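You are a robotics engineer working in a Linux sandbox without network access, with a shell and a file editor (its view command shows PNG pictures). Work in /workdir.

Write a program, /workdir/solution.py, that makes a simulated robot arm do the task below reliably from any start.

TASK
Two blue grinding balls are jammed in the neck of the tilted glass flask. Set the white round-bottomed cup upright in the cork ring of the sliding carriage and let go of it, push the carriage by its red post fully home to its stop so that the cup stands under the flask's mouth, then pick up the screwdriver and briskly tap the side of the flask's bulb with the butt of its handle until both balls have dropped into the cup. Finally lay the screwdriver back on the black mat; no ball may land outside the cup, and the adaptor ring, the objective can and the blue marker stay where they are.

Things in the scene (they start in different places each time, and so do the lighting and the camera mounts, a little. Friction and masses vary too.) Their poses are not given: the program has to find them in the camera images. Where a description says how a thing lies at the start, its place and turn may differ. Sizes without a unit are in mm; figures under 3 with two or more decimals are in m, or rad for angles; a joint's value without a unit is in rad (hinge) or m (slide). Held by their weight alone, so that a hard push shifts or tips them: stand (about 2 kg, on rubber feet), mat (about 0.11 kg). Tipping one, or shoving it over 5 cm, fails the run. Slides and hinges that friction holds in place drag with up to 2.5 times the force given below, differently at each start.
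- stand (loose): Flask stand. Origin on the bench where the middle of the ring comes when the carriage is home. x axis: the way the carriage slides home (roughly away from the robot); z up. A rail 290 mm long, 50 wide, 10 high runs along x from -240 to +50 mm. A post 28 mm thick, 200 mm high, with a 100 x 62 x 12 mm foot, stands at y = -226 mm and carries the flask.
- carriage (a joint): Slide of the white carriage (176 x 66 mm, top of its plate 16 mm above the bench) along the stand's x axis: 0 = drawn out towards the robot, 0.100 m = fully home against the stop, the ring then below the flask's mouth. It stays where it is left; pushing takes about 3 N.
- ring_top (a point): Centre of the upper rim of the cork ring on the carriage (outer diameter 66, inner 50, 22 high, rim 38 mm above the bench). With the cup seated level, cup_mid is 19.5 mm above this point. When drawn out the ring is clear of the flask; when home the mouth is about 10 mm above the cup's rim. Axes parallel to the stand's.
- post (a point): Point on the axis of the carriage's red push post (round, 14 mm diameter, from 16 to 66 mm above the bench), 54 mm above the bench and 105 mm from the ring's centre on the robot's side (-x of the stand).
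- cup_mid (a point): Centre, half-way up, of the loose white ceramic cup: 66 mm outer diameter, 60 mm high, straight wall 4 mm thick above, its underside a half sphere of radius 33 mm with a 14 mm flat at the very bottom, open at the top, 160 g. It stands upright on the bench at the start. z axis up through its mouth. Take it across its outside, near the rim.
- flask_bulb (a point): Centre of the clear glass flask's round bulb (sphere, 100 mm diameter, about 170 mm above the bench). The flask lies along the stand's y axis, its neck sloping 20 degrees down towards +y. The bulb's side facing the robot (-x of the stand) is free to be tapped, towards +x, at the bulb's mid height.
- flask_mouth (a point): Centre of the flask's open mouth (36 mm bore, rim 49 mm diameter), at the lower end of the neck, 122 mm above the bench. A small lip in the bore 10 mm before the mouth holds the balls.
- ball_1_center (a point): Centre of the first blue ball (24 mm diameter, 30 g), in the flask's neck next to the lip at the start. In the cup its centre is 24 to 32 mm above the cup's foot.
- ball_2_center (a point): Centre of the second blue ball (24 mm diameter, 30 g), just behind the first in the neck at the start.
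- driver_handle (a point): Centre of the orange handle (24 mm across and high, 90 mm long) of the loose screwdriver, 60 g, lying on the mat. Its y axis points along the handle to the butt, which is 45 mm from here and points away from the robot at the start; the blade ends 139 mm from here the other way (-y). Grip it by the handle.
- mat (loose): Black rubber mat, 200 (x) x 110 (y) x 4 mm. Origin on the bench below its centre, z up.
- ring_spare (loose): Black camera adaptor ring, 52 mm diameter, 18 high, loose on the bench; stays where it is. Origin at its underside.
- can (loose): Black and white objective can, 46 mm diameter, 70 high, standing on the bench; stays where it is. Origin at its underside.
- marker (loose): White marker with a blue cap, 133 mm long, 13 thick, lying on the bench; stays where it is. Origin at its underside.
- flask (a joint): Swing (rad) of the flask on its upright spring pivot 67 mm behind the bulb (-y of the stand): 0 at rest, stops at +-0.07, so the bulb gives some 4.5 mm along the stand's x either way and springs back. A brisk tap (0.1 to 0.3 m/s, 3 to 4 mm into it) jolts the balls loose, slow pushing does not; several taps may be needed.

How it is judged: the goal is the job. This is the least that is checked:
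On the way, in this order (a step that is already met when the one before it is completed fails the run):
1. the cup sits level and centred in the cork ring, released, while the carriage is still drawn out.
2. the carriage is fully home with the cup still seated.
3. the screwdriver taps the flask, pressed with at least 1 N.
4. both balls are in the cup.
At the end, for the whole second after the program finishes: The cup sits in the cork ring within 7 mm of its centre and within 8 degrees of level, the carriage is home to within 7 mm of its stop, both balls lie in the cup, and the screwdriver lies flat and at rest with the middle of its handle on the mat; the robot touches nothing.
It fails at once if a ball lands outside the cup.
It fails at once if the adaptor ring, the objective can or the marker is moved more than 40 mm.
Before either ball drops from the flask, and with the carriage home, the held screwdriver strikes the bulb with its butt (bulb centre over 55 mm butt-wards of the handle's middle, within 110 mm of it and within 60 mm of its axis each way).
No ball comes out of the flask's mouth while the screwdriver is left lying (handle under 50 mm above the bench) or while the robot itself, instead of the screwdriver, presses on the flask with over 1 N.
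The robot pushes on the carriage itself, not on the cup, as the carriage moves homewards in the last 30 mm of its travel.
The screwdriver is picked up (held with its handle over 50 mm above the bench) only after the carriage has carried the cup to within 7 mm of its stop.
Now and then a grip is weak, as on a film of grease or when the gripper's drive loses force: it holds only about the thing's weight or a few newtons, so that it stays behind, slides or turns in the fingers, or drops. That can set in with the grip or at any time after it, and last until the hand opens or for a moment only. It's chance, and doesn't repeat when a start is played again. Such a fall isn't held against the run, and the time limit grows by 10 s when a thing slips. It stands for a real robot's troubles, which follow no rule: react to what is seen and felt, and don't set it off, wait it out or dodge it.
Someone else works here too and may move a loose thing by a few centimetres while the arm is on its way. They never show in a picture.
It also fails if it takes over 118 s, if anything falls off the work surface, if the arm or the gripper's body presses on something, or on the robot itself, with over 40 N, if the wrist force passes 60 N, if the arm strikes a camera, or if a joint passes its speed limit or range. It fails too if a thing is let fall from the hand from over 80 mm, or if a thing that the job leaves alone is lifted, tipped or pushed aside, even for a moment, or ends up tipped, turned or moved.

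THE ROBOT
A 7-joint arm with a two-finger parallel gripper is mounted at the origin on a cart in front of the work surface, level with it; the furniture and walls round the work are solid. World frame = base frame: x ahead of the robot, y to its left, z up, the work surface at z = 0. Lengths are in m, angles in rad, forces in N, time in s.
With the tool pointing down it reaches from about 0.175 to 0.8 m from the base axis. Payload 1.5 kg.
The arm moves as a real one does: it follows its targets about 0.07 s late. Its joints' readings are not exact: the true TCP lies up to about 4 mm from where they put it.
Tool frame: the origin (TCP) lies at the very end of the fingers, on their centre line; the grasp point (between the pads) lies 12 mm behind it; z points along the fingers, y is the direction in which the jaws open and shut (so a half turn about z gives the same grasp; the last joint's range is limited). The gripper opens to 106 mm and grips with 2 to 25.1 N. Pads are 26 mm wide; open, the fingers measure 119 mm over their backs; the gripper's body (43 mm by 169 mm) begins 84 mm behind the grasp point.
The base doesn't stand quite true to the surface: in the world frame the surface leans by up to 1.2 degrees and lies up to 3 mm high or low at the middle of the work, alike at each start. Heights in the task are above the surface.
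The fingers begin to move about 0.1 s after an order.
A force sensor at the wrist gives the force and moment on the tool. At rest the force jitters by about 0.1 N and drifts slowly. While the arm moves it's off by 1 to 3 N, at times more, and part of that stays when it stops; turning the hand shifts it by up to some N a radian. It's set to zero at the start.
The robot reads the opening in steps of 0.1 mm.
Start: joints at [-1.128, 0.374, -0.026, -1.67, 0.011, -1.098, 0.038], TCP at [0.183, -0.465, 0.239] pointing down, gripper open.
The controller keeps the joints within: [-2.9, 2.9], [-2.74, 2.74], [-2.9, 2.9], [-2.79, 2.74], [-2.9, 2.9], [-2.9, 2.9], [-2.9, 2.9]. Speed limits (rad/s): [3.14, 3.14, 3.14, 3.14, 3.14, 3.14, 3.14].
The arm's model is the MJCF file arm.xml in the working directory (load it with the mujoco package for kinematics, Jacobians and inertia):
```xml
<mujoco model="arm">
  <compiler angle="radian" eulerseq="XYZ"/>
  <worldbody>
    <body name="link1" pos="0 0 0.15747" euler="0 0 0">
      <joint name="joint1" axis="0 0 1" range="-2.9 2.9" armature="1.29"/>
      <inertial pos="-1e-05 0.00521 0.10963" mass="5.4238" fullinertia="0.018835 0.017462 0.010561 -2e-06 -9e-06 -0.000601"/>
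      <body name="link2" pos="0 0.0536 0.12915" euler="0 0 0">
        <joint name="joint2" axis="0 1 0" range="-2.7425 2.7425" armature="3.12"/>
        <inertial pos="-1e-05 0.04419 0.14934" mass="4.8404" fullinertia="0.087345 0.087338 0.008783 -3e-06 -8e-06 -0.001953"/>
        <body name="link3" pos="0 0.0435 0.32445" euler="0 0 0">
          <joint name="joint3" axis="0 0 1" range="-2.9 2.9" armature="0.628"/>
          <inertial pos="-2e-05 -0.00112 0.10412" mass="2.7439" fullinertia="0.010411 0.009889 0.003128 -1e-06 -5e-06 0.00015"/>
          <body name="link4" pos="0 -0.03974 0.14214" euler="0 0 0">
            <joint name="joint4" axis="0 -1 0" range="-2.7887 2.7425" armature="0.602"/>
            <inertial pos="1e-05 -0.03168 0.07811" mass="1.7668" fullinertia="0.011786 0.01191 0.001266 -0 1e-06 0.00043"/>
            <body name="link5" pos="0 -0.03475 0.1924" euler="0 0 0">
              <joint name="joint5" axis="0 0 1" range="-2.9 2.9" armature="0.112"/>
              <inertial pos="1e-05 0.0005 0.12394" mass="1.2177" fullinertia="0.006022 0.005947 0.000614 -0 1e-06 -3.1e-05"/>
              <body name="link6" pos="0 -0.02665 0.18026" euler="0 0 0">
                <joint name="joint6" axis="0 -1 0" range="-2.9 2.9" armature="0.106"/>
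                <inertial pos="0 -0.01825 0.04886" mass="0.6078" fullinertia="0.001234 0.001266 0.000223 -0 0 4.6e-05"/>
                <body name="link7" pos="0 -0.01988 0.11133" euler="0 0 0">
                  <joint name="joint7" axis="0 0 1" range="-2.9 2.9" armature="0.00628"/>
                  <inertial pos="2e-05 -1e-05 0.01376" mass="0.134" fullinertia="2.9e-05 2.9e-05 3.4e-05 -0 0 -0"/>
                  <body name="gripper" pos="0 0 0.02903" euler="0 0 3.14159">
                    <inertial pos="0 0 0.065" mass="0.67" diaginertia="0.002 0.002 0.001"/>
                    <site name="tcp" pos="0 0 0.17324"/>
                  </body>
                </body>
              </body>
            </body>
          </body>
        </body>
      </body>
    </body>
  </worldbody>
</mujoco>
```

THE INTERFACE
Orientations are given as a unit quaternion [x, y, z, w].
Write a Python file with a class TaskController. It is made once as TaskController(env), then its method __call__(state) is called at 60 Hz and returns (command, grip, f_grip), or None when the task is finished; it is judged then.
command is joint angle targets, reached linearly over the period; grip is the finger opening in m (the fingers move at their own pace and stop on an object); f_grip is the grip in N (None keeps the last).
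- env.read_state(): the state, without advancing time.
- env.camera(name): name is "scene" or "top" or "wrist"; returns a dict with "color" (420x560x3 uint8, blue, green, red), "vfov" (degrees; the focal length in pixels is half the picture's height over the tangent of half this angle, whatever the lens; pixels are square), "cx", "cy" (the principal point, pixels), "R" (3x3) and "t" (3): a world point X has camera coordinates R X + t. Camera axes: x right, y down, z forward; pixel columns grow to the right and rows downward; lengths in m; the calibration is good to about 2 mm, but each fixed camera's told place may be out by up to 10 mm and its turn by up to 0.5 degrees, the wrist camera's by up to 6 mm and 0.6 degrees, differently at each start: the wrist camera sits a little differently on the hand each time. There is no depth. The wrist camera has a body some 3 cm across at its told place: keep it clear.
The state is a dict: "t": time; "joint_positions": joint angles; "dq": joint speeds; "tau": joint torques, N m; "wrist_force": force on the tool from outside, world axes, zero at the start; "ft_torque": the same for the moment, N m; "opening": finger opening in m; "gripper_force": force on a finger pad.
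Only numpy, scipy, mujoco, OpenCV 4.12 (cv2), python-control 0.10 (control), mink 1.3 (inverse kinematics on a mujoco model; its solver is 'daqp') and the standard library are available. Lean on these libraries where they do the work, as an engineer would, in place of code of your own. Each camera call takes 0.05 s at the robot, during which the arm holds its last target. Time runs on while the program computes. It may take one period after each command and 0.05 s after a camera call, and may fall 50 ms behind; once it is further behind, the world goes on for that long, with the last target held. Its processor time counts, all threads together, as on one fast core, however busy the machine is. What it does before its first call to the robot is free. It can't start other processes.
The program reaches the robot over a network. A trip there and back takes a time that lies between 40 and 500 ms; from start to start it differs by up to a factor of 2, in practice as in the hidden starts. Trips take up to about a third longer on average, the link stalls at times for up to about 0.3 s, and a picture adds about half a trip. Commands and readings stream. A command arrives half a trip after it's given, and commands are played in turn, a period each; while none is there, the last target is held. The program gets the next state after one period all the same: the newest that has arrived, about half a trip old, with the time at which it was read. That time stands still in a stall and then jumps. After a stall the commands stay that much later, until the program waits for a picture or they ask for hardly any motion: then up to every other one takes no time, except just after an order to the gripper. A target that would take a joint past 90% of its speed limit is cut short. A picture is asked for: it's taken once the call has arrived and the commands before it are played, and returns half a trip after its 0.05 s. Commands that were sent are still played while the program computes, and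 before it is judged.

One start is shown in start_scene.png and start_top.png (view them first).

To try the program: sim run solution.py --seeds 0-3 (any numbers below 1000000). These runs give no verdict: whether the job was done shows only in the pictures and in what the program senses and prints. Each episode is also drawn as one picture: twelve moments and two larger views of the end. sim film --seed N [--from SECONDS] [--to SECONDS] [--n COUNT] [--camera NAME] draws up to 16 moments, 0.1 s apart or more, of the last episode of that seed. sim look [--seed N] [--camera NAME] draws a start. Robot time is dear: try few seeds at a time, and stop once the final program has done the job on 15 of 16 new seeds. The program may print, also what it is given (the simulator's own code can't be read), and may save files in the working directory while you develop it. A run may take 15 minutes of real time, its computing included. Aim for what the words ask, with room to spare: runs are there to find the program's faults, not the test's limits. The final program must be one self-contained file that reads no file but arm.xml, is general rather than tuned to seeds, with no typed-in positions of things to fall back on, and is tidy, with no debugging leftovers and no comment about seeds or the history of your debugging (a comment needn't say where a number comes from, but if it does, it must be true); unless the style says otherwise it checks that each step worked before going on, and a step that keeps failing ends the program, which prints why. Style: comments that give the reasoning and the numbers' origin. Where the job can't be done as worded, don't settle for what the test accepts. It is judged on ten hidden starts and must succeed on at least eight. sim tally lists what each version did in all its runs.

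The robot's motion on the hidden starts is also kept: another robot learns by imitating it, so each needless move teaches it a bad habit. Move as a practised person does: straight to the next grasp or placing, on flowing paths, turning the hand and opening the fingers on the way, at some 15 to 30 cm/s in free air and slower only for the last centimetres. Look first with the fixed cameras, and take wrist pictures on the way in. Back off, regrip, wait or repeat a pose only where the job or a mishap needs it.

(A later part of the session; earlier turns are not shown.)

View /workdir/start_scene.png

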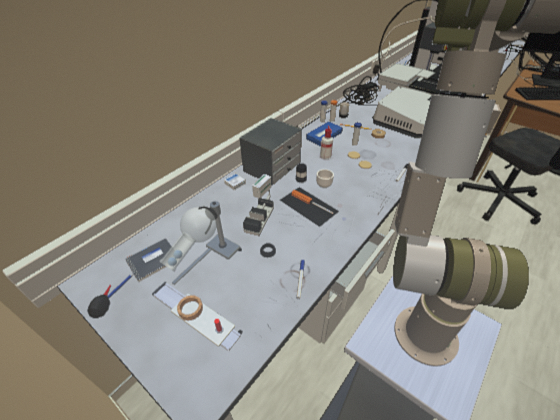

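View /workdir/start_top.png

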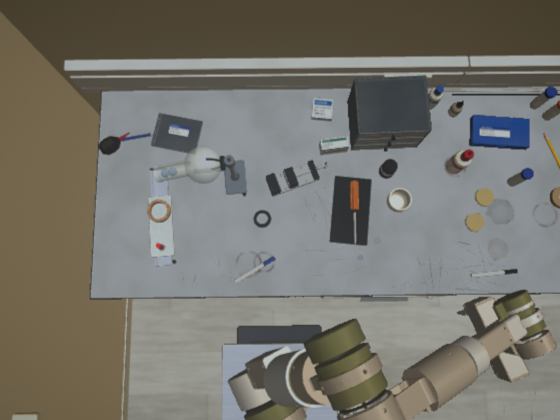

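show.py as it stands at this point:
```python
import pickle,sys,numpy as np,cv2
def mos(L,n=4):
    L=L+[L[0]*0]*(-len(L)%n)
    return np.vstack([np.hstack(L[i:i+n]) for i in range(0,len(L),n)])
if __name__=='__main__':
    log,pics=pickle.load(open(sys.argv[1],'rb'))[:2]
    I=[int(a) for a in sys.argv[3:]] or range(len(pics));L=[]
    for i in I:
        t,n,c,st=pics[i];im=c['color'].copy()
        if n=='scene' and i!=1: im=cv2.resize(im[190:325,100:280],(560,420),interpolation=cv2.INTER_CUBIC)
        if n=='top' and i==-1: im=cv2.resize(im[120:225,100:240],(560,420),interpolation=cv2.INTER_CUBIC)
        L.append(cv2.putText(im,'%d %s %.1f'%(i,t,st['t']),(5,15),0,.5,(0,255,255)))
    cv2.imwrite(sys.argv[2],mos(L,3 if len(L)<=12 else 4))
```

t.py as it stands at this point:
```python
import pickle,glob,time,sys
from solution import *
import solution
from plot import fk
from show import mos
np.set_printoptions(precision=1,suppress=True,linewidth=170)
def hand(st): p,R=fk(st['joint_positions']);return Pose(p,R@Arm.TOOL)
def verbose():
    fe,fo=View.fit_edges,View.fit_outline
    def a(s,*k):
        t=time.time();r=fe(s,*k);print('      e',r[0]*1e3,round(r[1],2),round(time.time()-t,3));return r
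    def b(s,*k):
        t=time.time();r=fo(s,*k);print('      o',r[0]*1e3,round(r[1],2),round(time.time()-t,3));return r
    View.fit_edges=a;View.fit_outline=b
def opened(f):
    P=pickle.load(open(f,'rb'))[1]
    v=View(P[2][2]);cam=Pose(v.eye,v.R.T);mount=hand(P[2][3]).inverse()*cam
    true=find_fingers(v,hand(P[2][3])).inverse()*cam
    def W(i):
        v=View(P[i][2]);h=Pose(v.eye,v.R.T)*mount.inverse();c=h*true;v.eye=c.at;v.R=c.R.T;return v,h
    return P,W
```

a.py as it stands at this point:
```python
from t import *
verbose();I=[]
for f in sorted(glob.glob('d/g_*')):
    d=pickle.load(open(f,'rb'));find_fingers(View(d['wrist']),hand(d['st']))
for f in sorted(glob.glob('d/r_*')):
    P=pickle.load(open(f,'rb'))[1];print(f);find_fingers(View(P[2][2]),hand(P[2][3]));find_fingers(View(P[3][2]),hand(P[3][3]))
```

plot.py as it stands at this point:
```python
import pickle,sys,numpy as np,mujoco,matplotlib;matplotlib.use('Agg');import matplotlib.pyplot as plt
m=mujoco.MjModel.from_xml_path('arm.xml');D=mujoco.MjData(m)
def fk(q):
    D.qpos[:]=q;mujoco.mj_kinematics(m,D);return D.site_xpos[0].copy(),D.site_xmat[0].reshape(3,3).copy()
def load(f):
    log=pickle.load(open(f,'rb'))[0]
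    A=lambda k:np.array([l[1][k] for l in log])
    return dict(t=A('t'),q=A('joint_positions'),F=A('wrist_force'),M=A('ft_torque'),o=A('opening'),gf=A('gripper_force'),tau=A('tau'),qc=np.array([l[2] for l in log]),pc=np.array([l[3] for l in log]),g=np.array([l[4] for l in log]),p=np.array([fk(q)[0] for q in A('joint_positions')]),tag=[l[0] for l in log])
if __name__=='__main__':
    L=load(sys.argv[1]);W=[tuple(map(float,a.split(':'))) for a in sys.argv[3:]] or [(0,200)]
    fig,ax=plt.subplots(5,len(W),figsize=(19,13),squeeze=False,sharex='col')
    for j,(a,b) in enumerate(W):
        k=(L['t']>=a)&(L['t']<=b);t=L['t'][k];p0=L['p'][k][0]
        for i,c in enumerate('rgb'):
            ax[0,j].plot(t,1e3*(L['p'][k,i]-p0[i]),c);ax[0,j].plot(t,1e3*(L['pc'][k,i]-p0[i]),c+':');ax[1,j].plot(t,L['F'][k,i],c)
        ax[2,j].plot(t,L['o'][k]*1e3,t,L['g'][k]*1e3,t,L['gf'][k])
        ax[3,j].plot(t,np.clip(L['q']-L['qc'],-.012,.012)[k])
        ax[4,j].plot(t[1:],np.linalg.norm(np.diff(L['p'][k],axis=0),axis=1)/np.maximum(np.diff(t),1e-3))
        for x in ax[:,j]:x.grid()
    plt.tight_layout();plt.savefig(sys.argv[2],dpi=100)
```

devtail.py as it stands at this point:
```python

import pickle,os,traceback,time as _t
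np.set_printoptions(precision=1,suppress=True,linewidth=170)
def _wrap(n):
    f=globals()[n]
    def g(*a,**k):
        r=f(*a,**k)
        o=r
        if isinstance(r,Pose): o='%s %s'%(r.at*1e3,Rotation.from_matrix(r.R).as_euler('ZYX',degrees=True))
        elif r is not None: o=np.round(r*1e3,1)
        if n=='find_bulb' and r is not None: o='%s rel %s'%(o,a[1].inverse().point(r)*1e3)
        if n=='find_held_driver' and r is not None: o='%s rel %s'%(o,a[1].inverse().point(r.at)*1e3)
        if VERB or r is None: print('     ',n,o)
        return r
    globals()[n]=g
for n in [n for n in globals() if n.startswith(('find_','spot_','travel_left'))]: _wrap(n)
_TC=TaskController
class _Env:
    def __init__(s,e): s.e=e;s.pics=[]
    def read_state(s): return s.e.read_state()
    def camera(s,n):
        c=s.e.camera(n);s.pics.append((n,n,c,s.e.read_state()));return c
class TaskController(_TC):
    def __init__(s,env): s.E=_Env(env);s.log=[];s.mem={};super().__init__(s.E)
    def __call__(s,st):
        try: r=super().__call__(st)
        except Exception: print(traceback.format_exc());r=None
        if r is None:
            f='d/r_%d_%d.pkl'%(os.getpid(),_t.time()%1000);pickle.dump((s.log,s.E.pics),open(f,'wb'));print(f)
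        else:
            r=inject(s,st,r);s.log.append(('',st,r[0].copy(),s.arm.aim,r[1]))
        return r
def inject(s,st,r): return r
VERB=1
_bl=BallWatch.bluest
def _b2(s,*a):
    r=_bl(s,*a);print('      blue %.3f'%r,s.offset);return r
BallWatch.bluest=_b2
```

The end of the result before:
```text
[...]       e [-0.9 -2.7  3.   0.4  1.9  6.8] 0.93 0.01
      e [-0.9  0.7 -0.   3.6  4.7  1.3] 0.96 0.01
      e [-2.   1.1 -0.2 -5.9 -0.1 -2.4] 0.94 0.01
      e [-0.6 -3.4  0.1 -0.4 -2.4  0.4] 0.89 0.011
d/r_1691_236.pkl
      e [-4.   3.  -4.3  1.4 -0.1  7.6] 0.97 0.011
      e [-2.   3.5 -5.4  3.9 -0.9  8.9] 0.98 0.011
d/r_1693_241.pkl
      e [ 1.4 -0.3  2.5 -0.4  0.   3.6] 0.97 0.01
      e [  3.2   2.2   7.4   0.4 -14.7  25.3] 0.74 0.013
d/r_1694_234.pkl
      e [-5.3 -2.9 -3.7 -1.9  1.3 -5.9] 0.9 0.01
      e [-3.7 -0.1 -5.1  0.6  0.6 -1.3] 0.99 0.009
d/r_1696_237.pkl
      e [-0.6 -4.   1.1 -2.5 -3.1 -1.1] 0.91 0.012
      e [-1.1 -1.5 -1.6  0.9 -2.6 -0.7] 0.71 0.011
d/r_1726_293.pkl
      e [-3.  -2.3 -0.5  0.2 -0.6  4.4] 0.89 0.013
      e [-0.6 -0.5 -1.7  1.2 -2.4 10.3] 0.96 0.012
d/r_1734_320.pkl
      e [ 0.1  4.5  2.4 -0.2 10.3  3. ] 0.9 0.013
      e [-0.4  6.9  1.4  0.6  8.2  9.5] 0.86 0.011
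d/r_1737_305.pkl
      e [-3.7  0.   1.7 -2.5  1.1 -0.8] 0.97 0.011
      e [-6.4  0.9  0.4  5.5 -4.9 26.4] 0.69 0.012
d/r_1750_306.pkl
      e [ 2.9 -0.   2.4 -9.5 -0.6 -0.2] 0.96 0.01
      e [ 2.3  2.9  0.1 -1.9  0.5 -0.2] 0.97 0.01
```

```bash
cd /workdir; cat > inj.py <<'E'
import sys,subprocess,re,pickle,cv2,numpy as np
from show import mos
# args: seed,what,mode,condition
T='''
def inject(s,st,r):
    a=s.arm;m=s.mem;x,y,z=a.aim;t=st['t'];q,g,f=r;vy=a.last_step[1];vx=a.last_step[0]
    if 'n' not in m and a.held and a.held[0]==%r and (%s): m['n']=0;print('INJECT',t)
    if 'n' in m and 'done' not in m:
        m['n']+=1
        if not a.held: m['done']=1
        elif %r=='drop':
            if m['n']<16: g=a.held[1]+.008
        else: f=2
    return q,g,f
'''
ps=[]
for i,a in enumerate(sys.argv[1:]):
    seed,what,mode,cond=a.split(',')
    open(f'inj{i}.py','w').write(open('solution.py').read()+open('devtail.py').read()+T%(what,cond,mode))
    o=subprocess.run(['sim','run',f'inj{i}.py','--seeds',seed],capture_output=True,text=True).stdout
    L=o.splitlines();k=[j for j,l in enumerate(L) if 'INJECT' in l];print('=====',a);print('\n'.join(L[:2]+[l for l in L[k[0] if k else 2:-1] if not re.search(r'find_mat \[|find_bulb \[|blue 0|find_post \[',l)]))
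E
python inj.py '20,cup,drop,y>-.05' '21,cup,weak,y>-.05' '22,screwdriver,weak,z>.1' '23,screwdriver,drop,y>.03'
```

```text
===== 20,cup,drop,y>-.05
seed 20: ran (23.67 s, 0.1 s of it while the program computed)
  peaks (forces smoothed over 0.04 s; joint_speed as a share of its limit): {'wrist_N': 18.58, 'joint_speed': 0.32}; upsets: ['cup was moved 26 mm at 1.7 s']
    INJECT 6.3583
    [  7.2 s] seat_cup: the cup slipped out of the fingers
          find_cup None
    [  8.3 s] seat_cup: cannot see the cup under the hand
          spot_cup [496.  324.7  60. ]
          find_cup None
    [ 10.3 s] seat_cup: cannot see the cup under the hand
          spot_cup None
          spot_cup [496.  324.7  60. ]
          find_cup [504.1 333.6  37.3] [18.1  2.1  2.3]
          find_ring None
    [ 22.2 s] seat_cup: cannot see the cork ring
    [ 22.2 s] giving up: seat_cup failed 4 times
    d/r_1945_764.pkl
seed 20 drawn, picture: /workdir/pics/film_25_20.png
===== 21,cup,weak,y>-.05
seed 21: ran (35.4 s, 0.13 s of it while the program computed)
  peaks (forces smoothed over 0.04 s; joint_speed as a share of its limit): {'wrist_N': 19.39, 'joint_speed': 0.3}
    INJECT 7.2667
          find_ring [502.5 390.9  28.9]
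          find_cup [443.8 405.8 143.2] [-1.2  0.7 -0.5]
          find_cup [502.7 391.7  77.2] [-1.4  0.8 -0.3]
    [ 12.3 s] cup seated, about 2 degrees from level
          travel_left 93.8
    [ 16.6 s] carriage home after 94 mm
          find_lying_driver [ 555.4 -224.8   18.2] [ 9. -0. -0.]
          find_held_driver [464.3 239.7 159.5] [-1.3  1.   0. ] rel [10.1  0.1  1.4]
    [ 26.1 s] tapped
          find_held_driver [481.9 239.8 161.9] [-1.2  1.1 -0.1] rel [10.1  0.1  1.4]
    [ 27.1 s] the flask's neck is empty
          find_held_driver [ 532.5 -226.3   92.5] [10.4 -1.3 -0. ] rel [10.6  0.2  2.6]
          find_lying_driver [ 553.3 -223.6   18.7] [11. -0.  0.]
    [ 33.5 s] screwdriver back on the mat
    [ 33.9 s] done; the blue showing in the cup is 1.1 times the size of a ball
    d/r_1965_833.pkl
seed 21 drawn, picture: /workdir/pics/film_26_21.png
===== 22,screwdriver,weak,z>.1
seed 22: ran (33.49 s, 0.14 s of it while the program computed)
  peaks (forces smoothed over 0.04 s; joint_speed as a share of its limit): {'wrist_N': 16.57, 'joint_speed': 0.26}
    INJECT 21.425
          find_held_driver [471.5 170.8 158.8] [10.   1.1  0. ] rel [9.5 0.1 0.2]
    [ 24.6 s] tapped
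          find_held_driver [488.1 173.3 162.3] [10.   1.4 -0.1] rel [8.3 0.1 0.3]
    [ 25.5 s] the flask's neck is empty
          find_mat None
          find_held_driver [ 553.1 -215.    91.8] [-3.1 -0.5  0. ] rel [9.2 0.1 1.9]
          find_lying_driver [ 575.5 -216.5   18. ] [-2.9 -0.   0. ]
    [ 31.6 s] screwdriver back on the mat
    [ 32.0 s] done; the blue showing in the cup is 1.7 times the size of a ball
    d/r_1984_900.pkl
seed 22 drawn, picture: /workdir/pics/film_27_22.png
===== 23,screwdriver,drop,y>.03
seed 23: ran (43.96 s, 0.16 s of it while the program computed)
  peaks (forces smoothed over 0.04 s; joint_speed as a share of its limit): {'wrist_N': 20.84, 'joint_speed': 0.28}; upsets: ['cup was moved 27 mm at 8.1 s']
    INJECT 28.275
    [ 29.1 s] free_balls: the screwdriver slipped out of the fingers
          find_lying_driver [438.8 260.9   7.4] [21.7 -0.   0. ]
          find_mat None
          find_held_driver [456.5 246.8 158.7] [-0.7  1.  -0.1] rel [12.4  0.2  2.2]
    [ 35.2 s] tapped
          find_held_driver [473.7 246.  160.8] [-0.9  2.3 -0. ] rel [12.3  0.3  1.8]
    [ 35.9 s] the flask's neck is empty
          find_mat None
          find_held_driver [ 498.2 -241.3   94.6] [ 2.9 -0.2 -0. ] rel [12.9  0.1  3.2]
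          find_lying_driver [ 517.1 -240.9   19.2] [ 3.1 -0.  -0. ]
          find_mat None
    [ 42.1 s] screwdriver back on the mat
    [ 42.5 s] done; the blue showing in the cup is 1.7 times the size of a ball
    d/r_2003_977.pkl
seed 23 drawn, picture: /workdir/pics/film_28_23.png
```

```bash
cd /workdir; sim film --seed 20 --from 6.4 --to 9.4 --n 12 --camera scene; cat > a.py <<'E'
from t import *
I=[]
for f,ii in (('d/r_1945_764.pkl',(4,5,8)),('d/r_2003_977.pkl',(3,4,5,6,-2)),('d/r_1984_900.pkl',(-3,))):
    P=pickle.load(open(f,'rb'))[1];print([(p[1],p[3]['t']) for p in P]);I+=[P[i][2]['color'] for i in ii]
cv2.imwrite('z.png',mos(I,3))
E
python a.py; python plot.py d/r_2003_977.pkl z2.png 0:20
```

View /workdir/z.png

View /workdir/z2.png

```text
picture: /workdir/pics/part_0_20.png
[('top', 0.2417), ('scene', 0.5333), ('wrist', 0.8333), ('wrist', 2.825), ('wrist', 8.2833), ('top', 8.5833), ('wrist', 10.325), ('top', 10.625), ('top', 15.025), ('wrist', 18.9167), ('wrist', 22.175)]
[('top', 0.2583), ('scene', 0.6083), ('wrist', 0.95), ('wrist', 5.2083), ('top', 5.5583), ('wrist', 9.4167), ('wrist', 15.1583), ('wrist', 17.225), ('wrist', 18.7917), ('wrist', 24.9917), ('wrist', 30.3833), ('wrist', 34.1167), ('scene', 34.4667), ('wrist', 35.5417), ('scene', 35.8917), ('wrist', 38.6333), ('wrist', 42.1417), ('top', 42.4917)]
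[('top', 0.3167), ('scene', 0.7333), ('wrist', 1.1667), ('wrist', 3.4417), ('wrist', 9.0833), ('wrist', 11.425), ('wrist', 13.0833), ('wrist', 18.975), ('wrist', 23.475), ('scene', 23.9), ('wrist', 25.075), ('scene', 25.5083), ('wrist', 27.9417), ('wrist', 31.6), ('top', 32.0083)]
```

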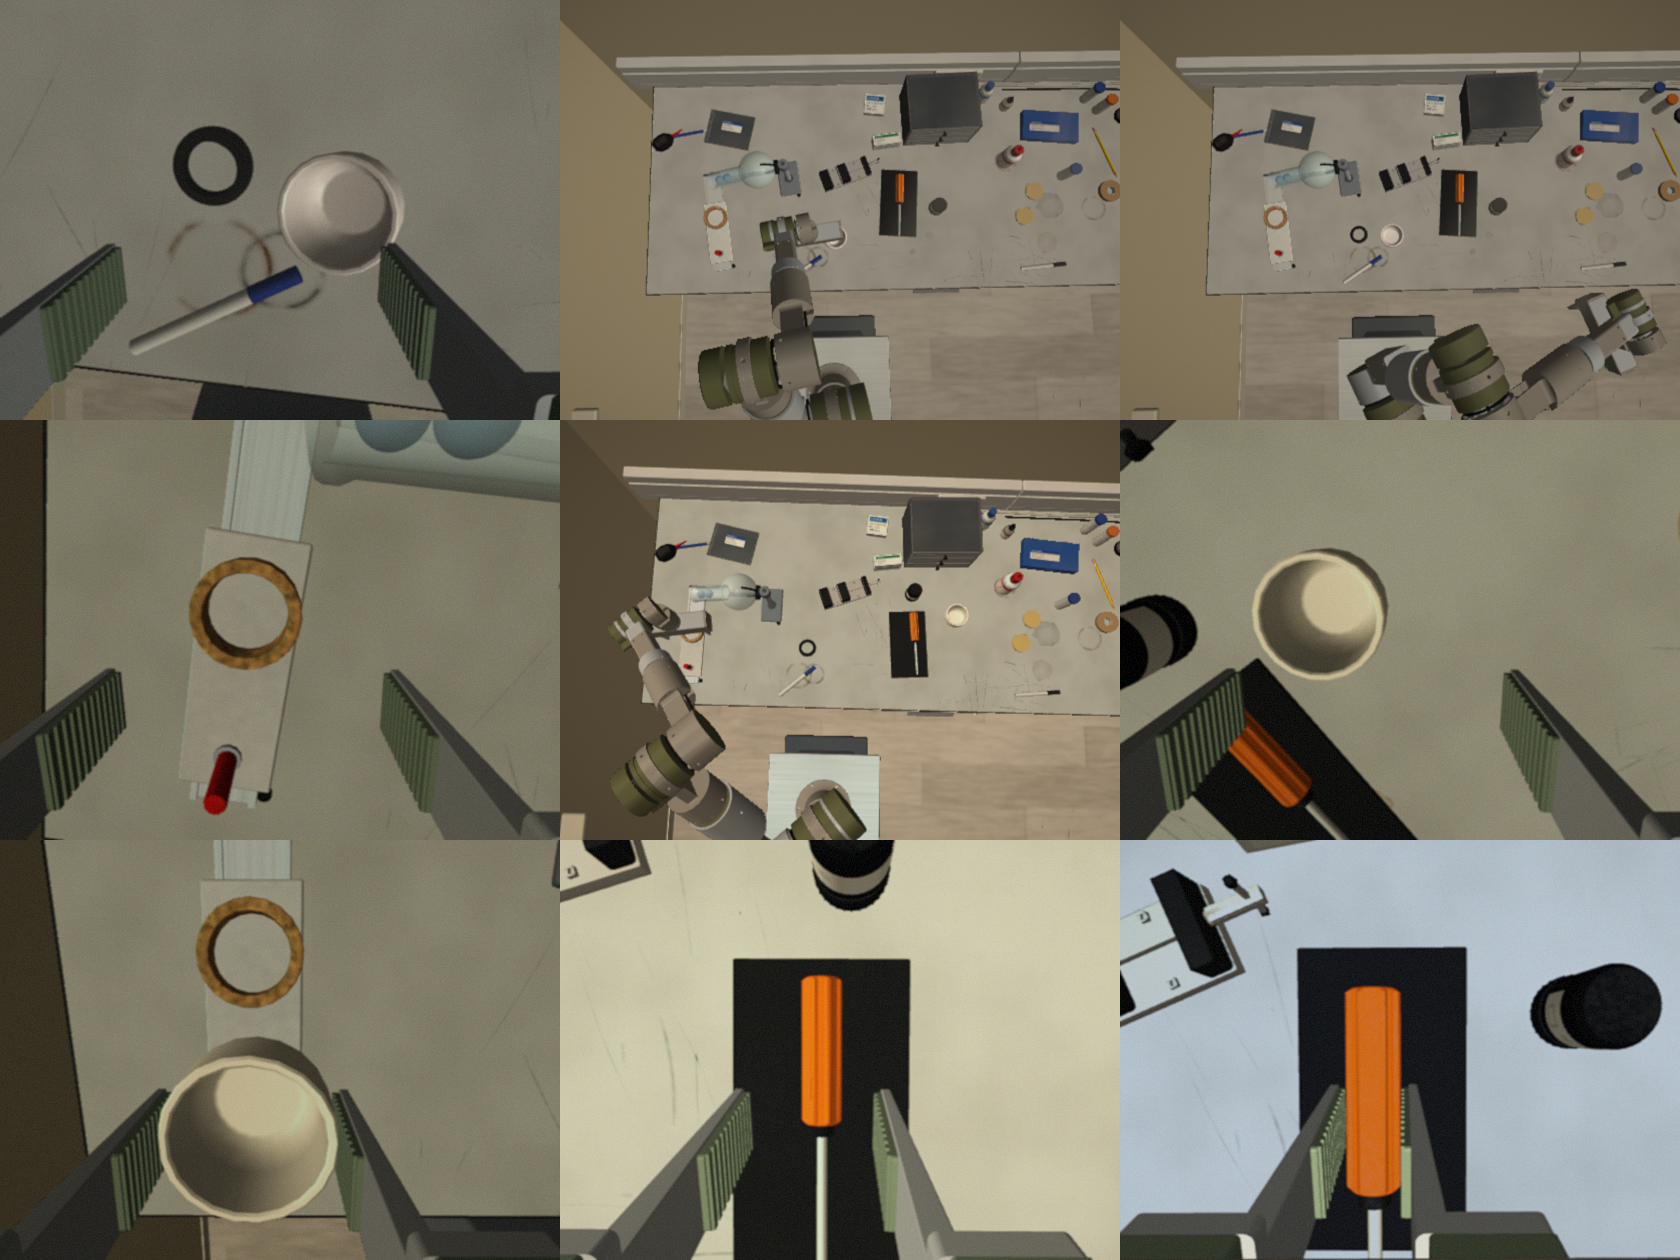

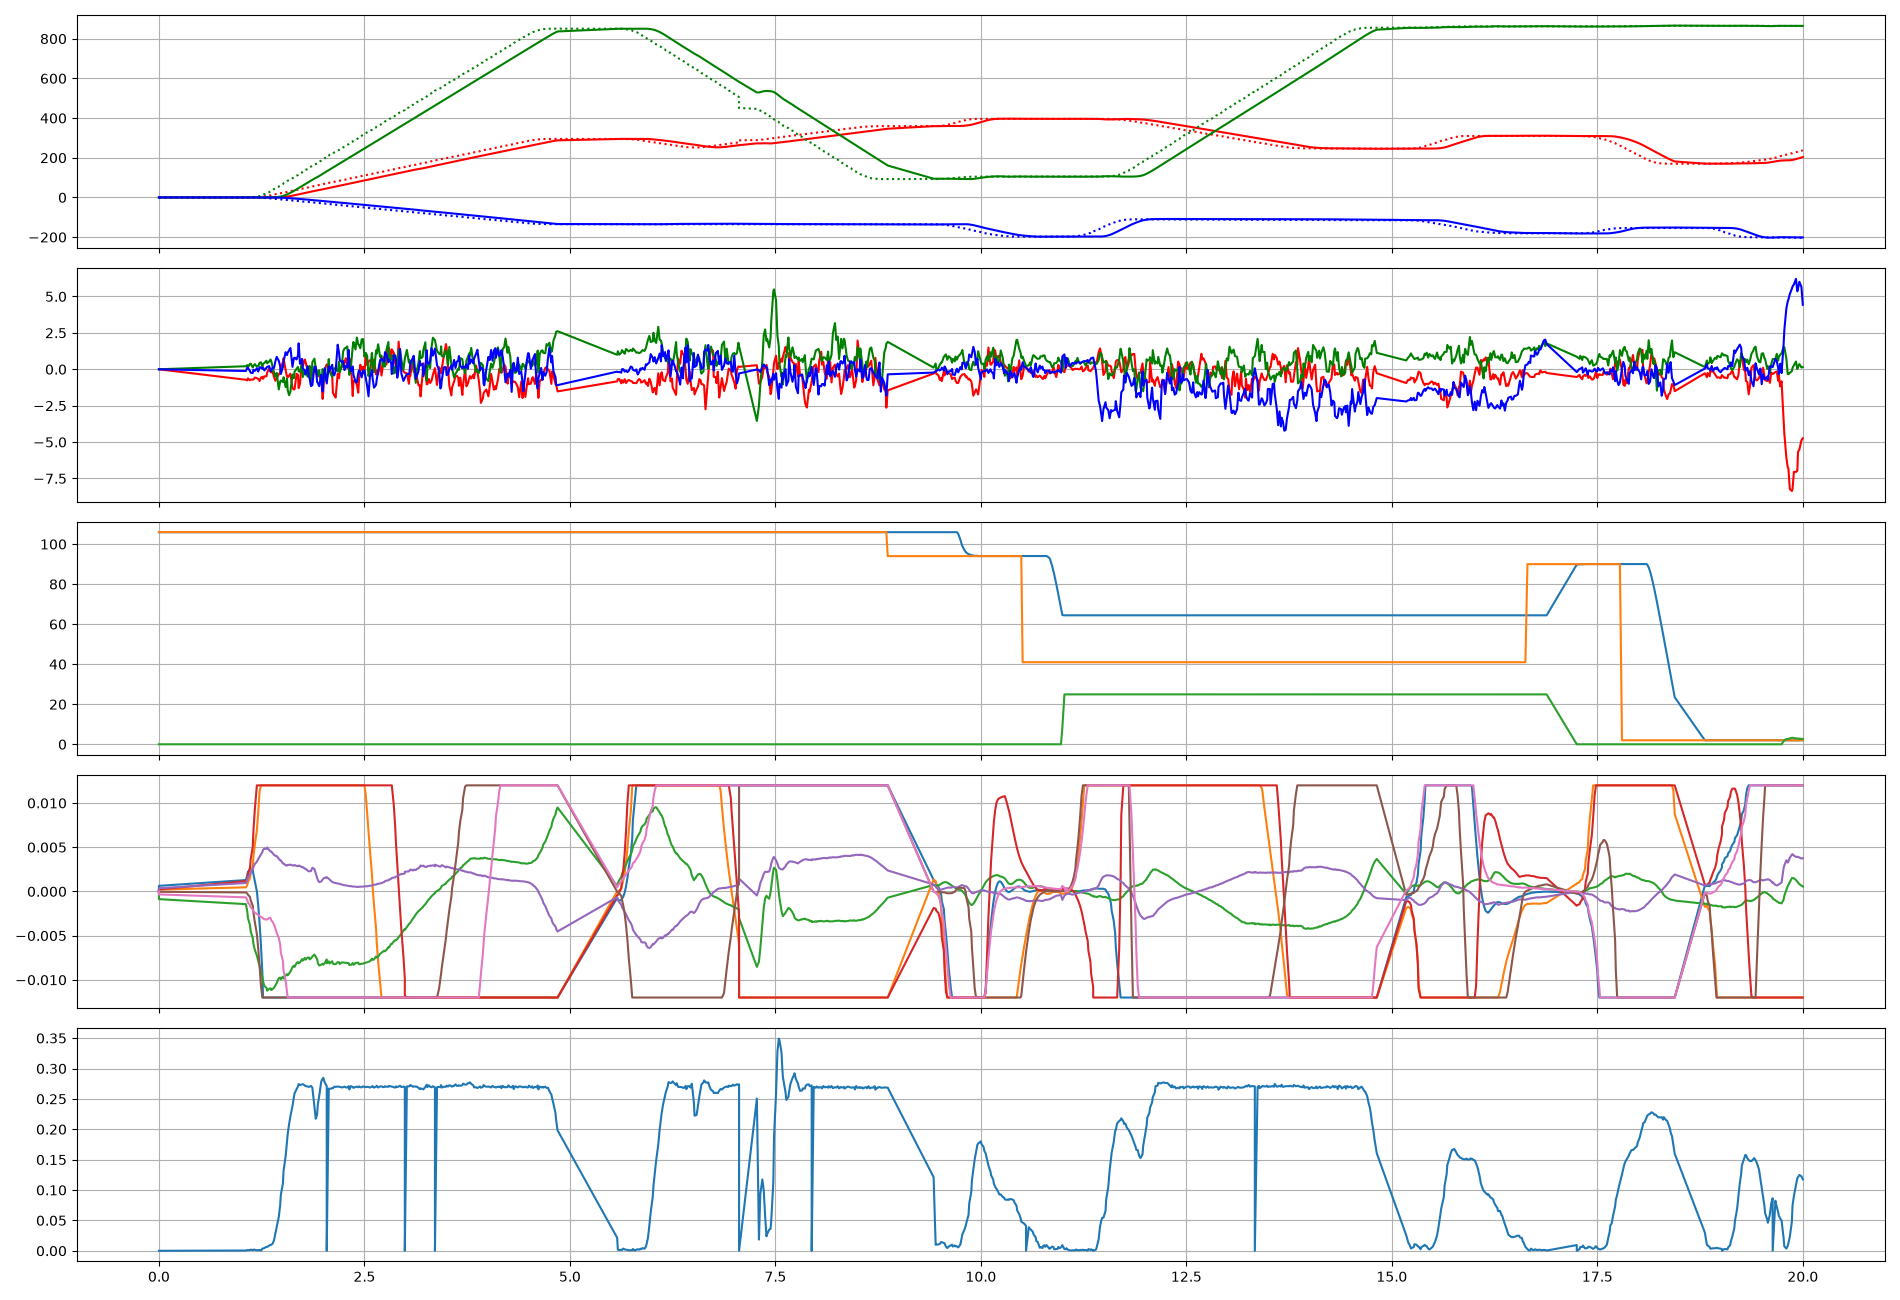

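View /workdir/pics/part_0_20.png

```bash
cd /workdir; cat > a.py <<'E'
from t import *
I=[]
for f in sorted(glob.glob('d/r_*')):
    P=pickle.load(open(f,'rb'))[1];top=View(P[0][2]);half=(WORK_HI-WORK_LO)/[2,12]
    M=sorted([match_cup(top,np.r_[WORK_LO+half*[1,2*i+1],.06],half) for i in range(6)],key=lambda m:-m[0])
    ck=top.coloured(*CORK).astype(np.float32)
    print(f,[(round(s,2),p[:2]*1e3,round(float(top.sample(ck,top.project(p+circle(.029))).mean()),2)) for s,p in M[:4]])
    x,y=top.project([p for s,p in M if p[1]<0][0]).astype(int);I.append(cv2.resize(P[0][2]['color'][y-25:y+25,x-25:x+25],(300,300),interpolation=cv2.INTER_CUBIC))
I.append(cv2.resize(pickle.load(open('d/r_1965_833.pkl','rb'))[1][-1][2]['color'][140:220,110:190],(300,300),interpolation=cv2.INTER_CUBIC))
cv2.imwrite('z.png',mos(I,5))
verbose()
for f,i in (('d/r_2003_977.pkl',-2),('d/r_1984_900.pkl',-3)):
    P,W=opened(f);m=spot_mat(View(P[0][2]));print(m.at*1e3,m.yaw);v,h=W(i);find_mat(v,m)
    v,h=W(9 if i==-2 else 7);m=find_mat(v,m);m.at[2]=.006;v,h=W(i);find_mat(v,m)
E
python a.py
```

View /workdir/z.png

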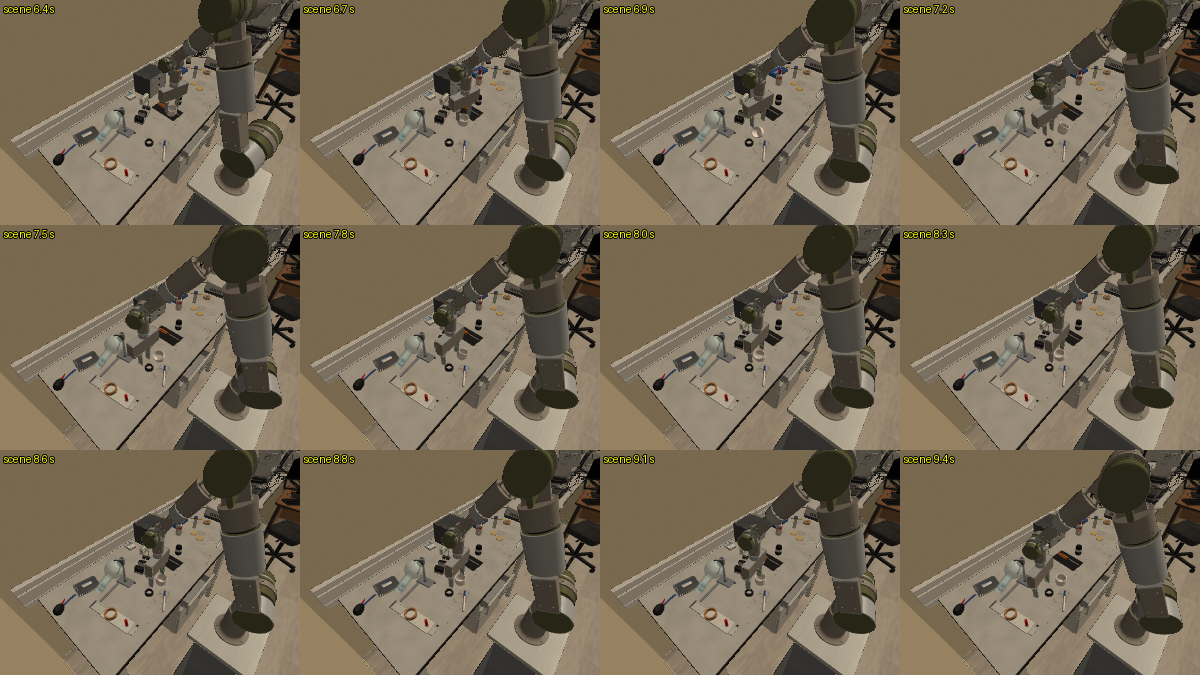

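```text
d/r_1691_236.pkl [(0.89, array([ 496., -422.]), 0.0), (0.66, array([534. , 322.7]), 0.56), (0.34, array([630. , -80.7]), 0.0), (0.33, array([716. , 450.3]), 0.0)]
d/r_1693_241.pkl [(0.92, array([ 508. , -368.3]), 0.0), (0.71, array([472. , 372.3]), 0.38), (0.42, array([624. , 262.7]), 0.0), (0.37, array([376.,  33.]), 0.0)]
d/r_1694_234.pkl [(0.87, array([ 526. , -406.3]), 0.0), (0.77, array([ 526., -408.]), 0.0), (0.67, array([484. , 330.7]), 0.32), (0.43, array([354.,   9.]), 0.0)]
d/r_1696_237.pkl [(0.94, array([ 586. , -382.3]), 0.0), (0.68, array([540. , 324.7]), 0.46), (0.42, array([368.,  91.]), 0.0), (0.36, array([ 680., -542.]), 0.0)]
d/r_1726_293.pkl [(0.93, array([ 556. , -340.3]), 0.0), (0.66, array([520. , 332.7]), 0.44), (0.46, array([546., 147.]), 0.0), (0.36, array([ 666., -538.]), 0.0)]
d/r_1734_320.pkl [(0.93, array([ 518., -412.]), 0.0), (0.83, array([ 520. , -408.3]), 0.0), (0.67, array([506. , 326.7]), 0.34), (0.4, array([356.,  83.]), 0.0)]
d/r_1737_305.pkl [(0.95, array([ 498. , -392.3]), 0.0), (0.72, array([462. , 368.3]), 0.24), (0.47, array([464. , 358.7]), 0.4), (0.44, array([344.,   3.]), 0.0)]
d/r_1750_306.pkl [(0.92, array([ 546., -440.]), 0.0), (0.66, array([510. , 326.7]), 0.43), (0.36, array([622. , -78.7]), 0.0), (0.36, array([546., 103.]), 0.0)]
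d/r_1945_764.pkl [(0.87, array([ 472., -458.]), 0.0), (0.61, array([496. , 324.7]), 0.27), (0.39, array([348.,  21.]), 0.0), (0.34, array([626. , -96.7]), 0.0)]
d/r_1965_833.pkl [(0.94, array([ 590. , -352.3]), 0.0), (0.73, array([510. , 402.3]), 0.28), (0.42, array([656. , 290.7]), 0.0), (0.37, array([394.,  93.]), 0.0)]
d/r_1984_900.pkl [(0.92, array([ 508. , -386.3]), 0.0), (0.64, array([482. , 320.7]), 0.5), (0.37, array([ 400., -524.]), 0.0), (0.35, array([534., 101.]), 0.0)]
d/r_2003_977.pkl [(0.71, array([494. , 388.3]), 0.43), (0.61, array([ 556. , -380.3]), 0.0), (0.38, array([ 668., -550.]), 0.0), (0.36, array([368.,  29.]), 0.0)]
      e [-2.  -1.5  3.4 -4.2  2.2 -1. ] 0.97 0.015
[ 471.2 -248.4    4. ] 0.03997882366418182
      e [  4.4   6.2   9.4 984.2] 1.0 0.01
      e [  4.4   5.9  11.2 984.4] 1.0 0.01
      e [ -0.3   0.5  -0.8 991.7] 0.67 0.009
      e [-2.7 -1.7 -3.6  4.2 -1.9  0.4] 0.91 0.012
[ 526.8 -218.3    4. ] -0.05875572080471003
      e [  6.2   5.2   7.9 984.4] 1.0 0.009
      e [  6.3   4.9   7.5 981.6] 1.0 0.009
      e [ -0.5   1.3   0.4 997.1] 0.67 0.009
```

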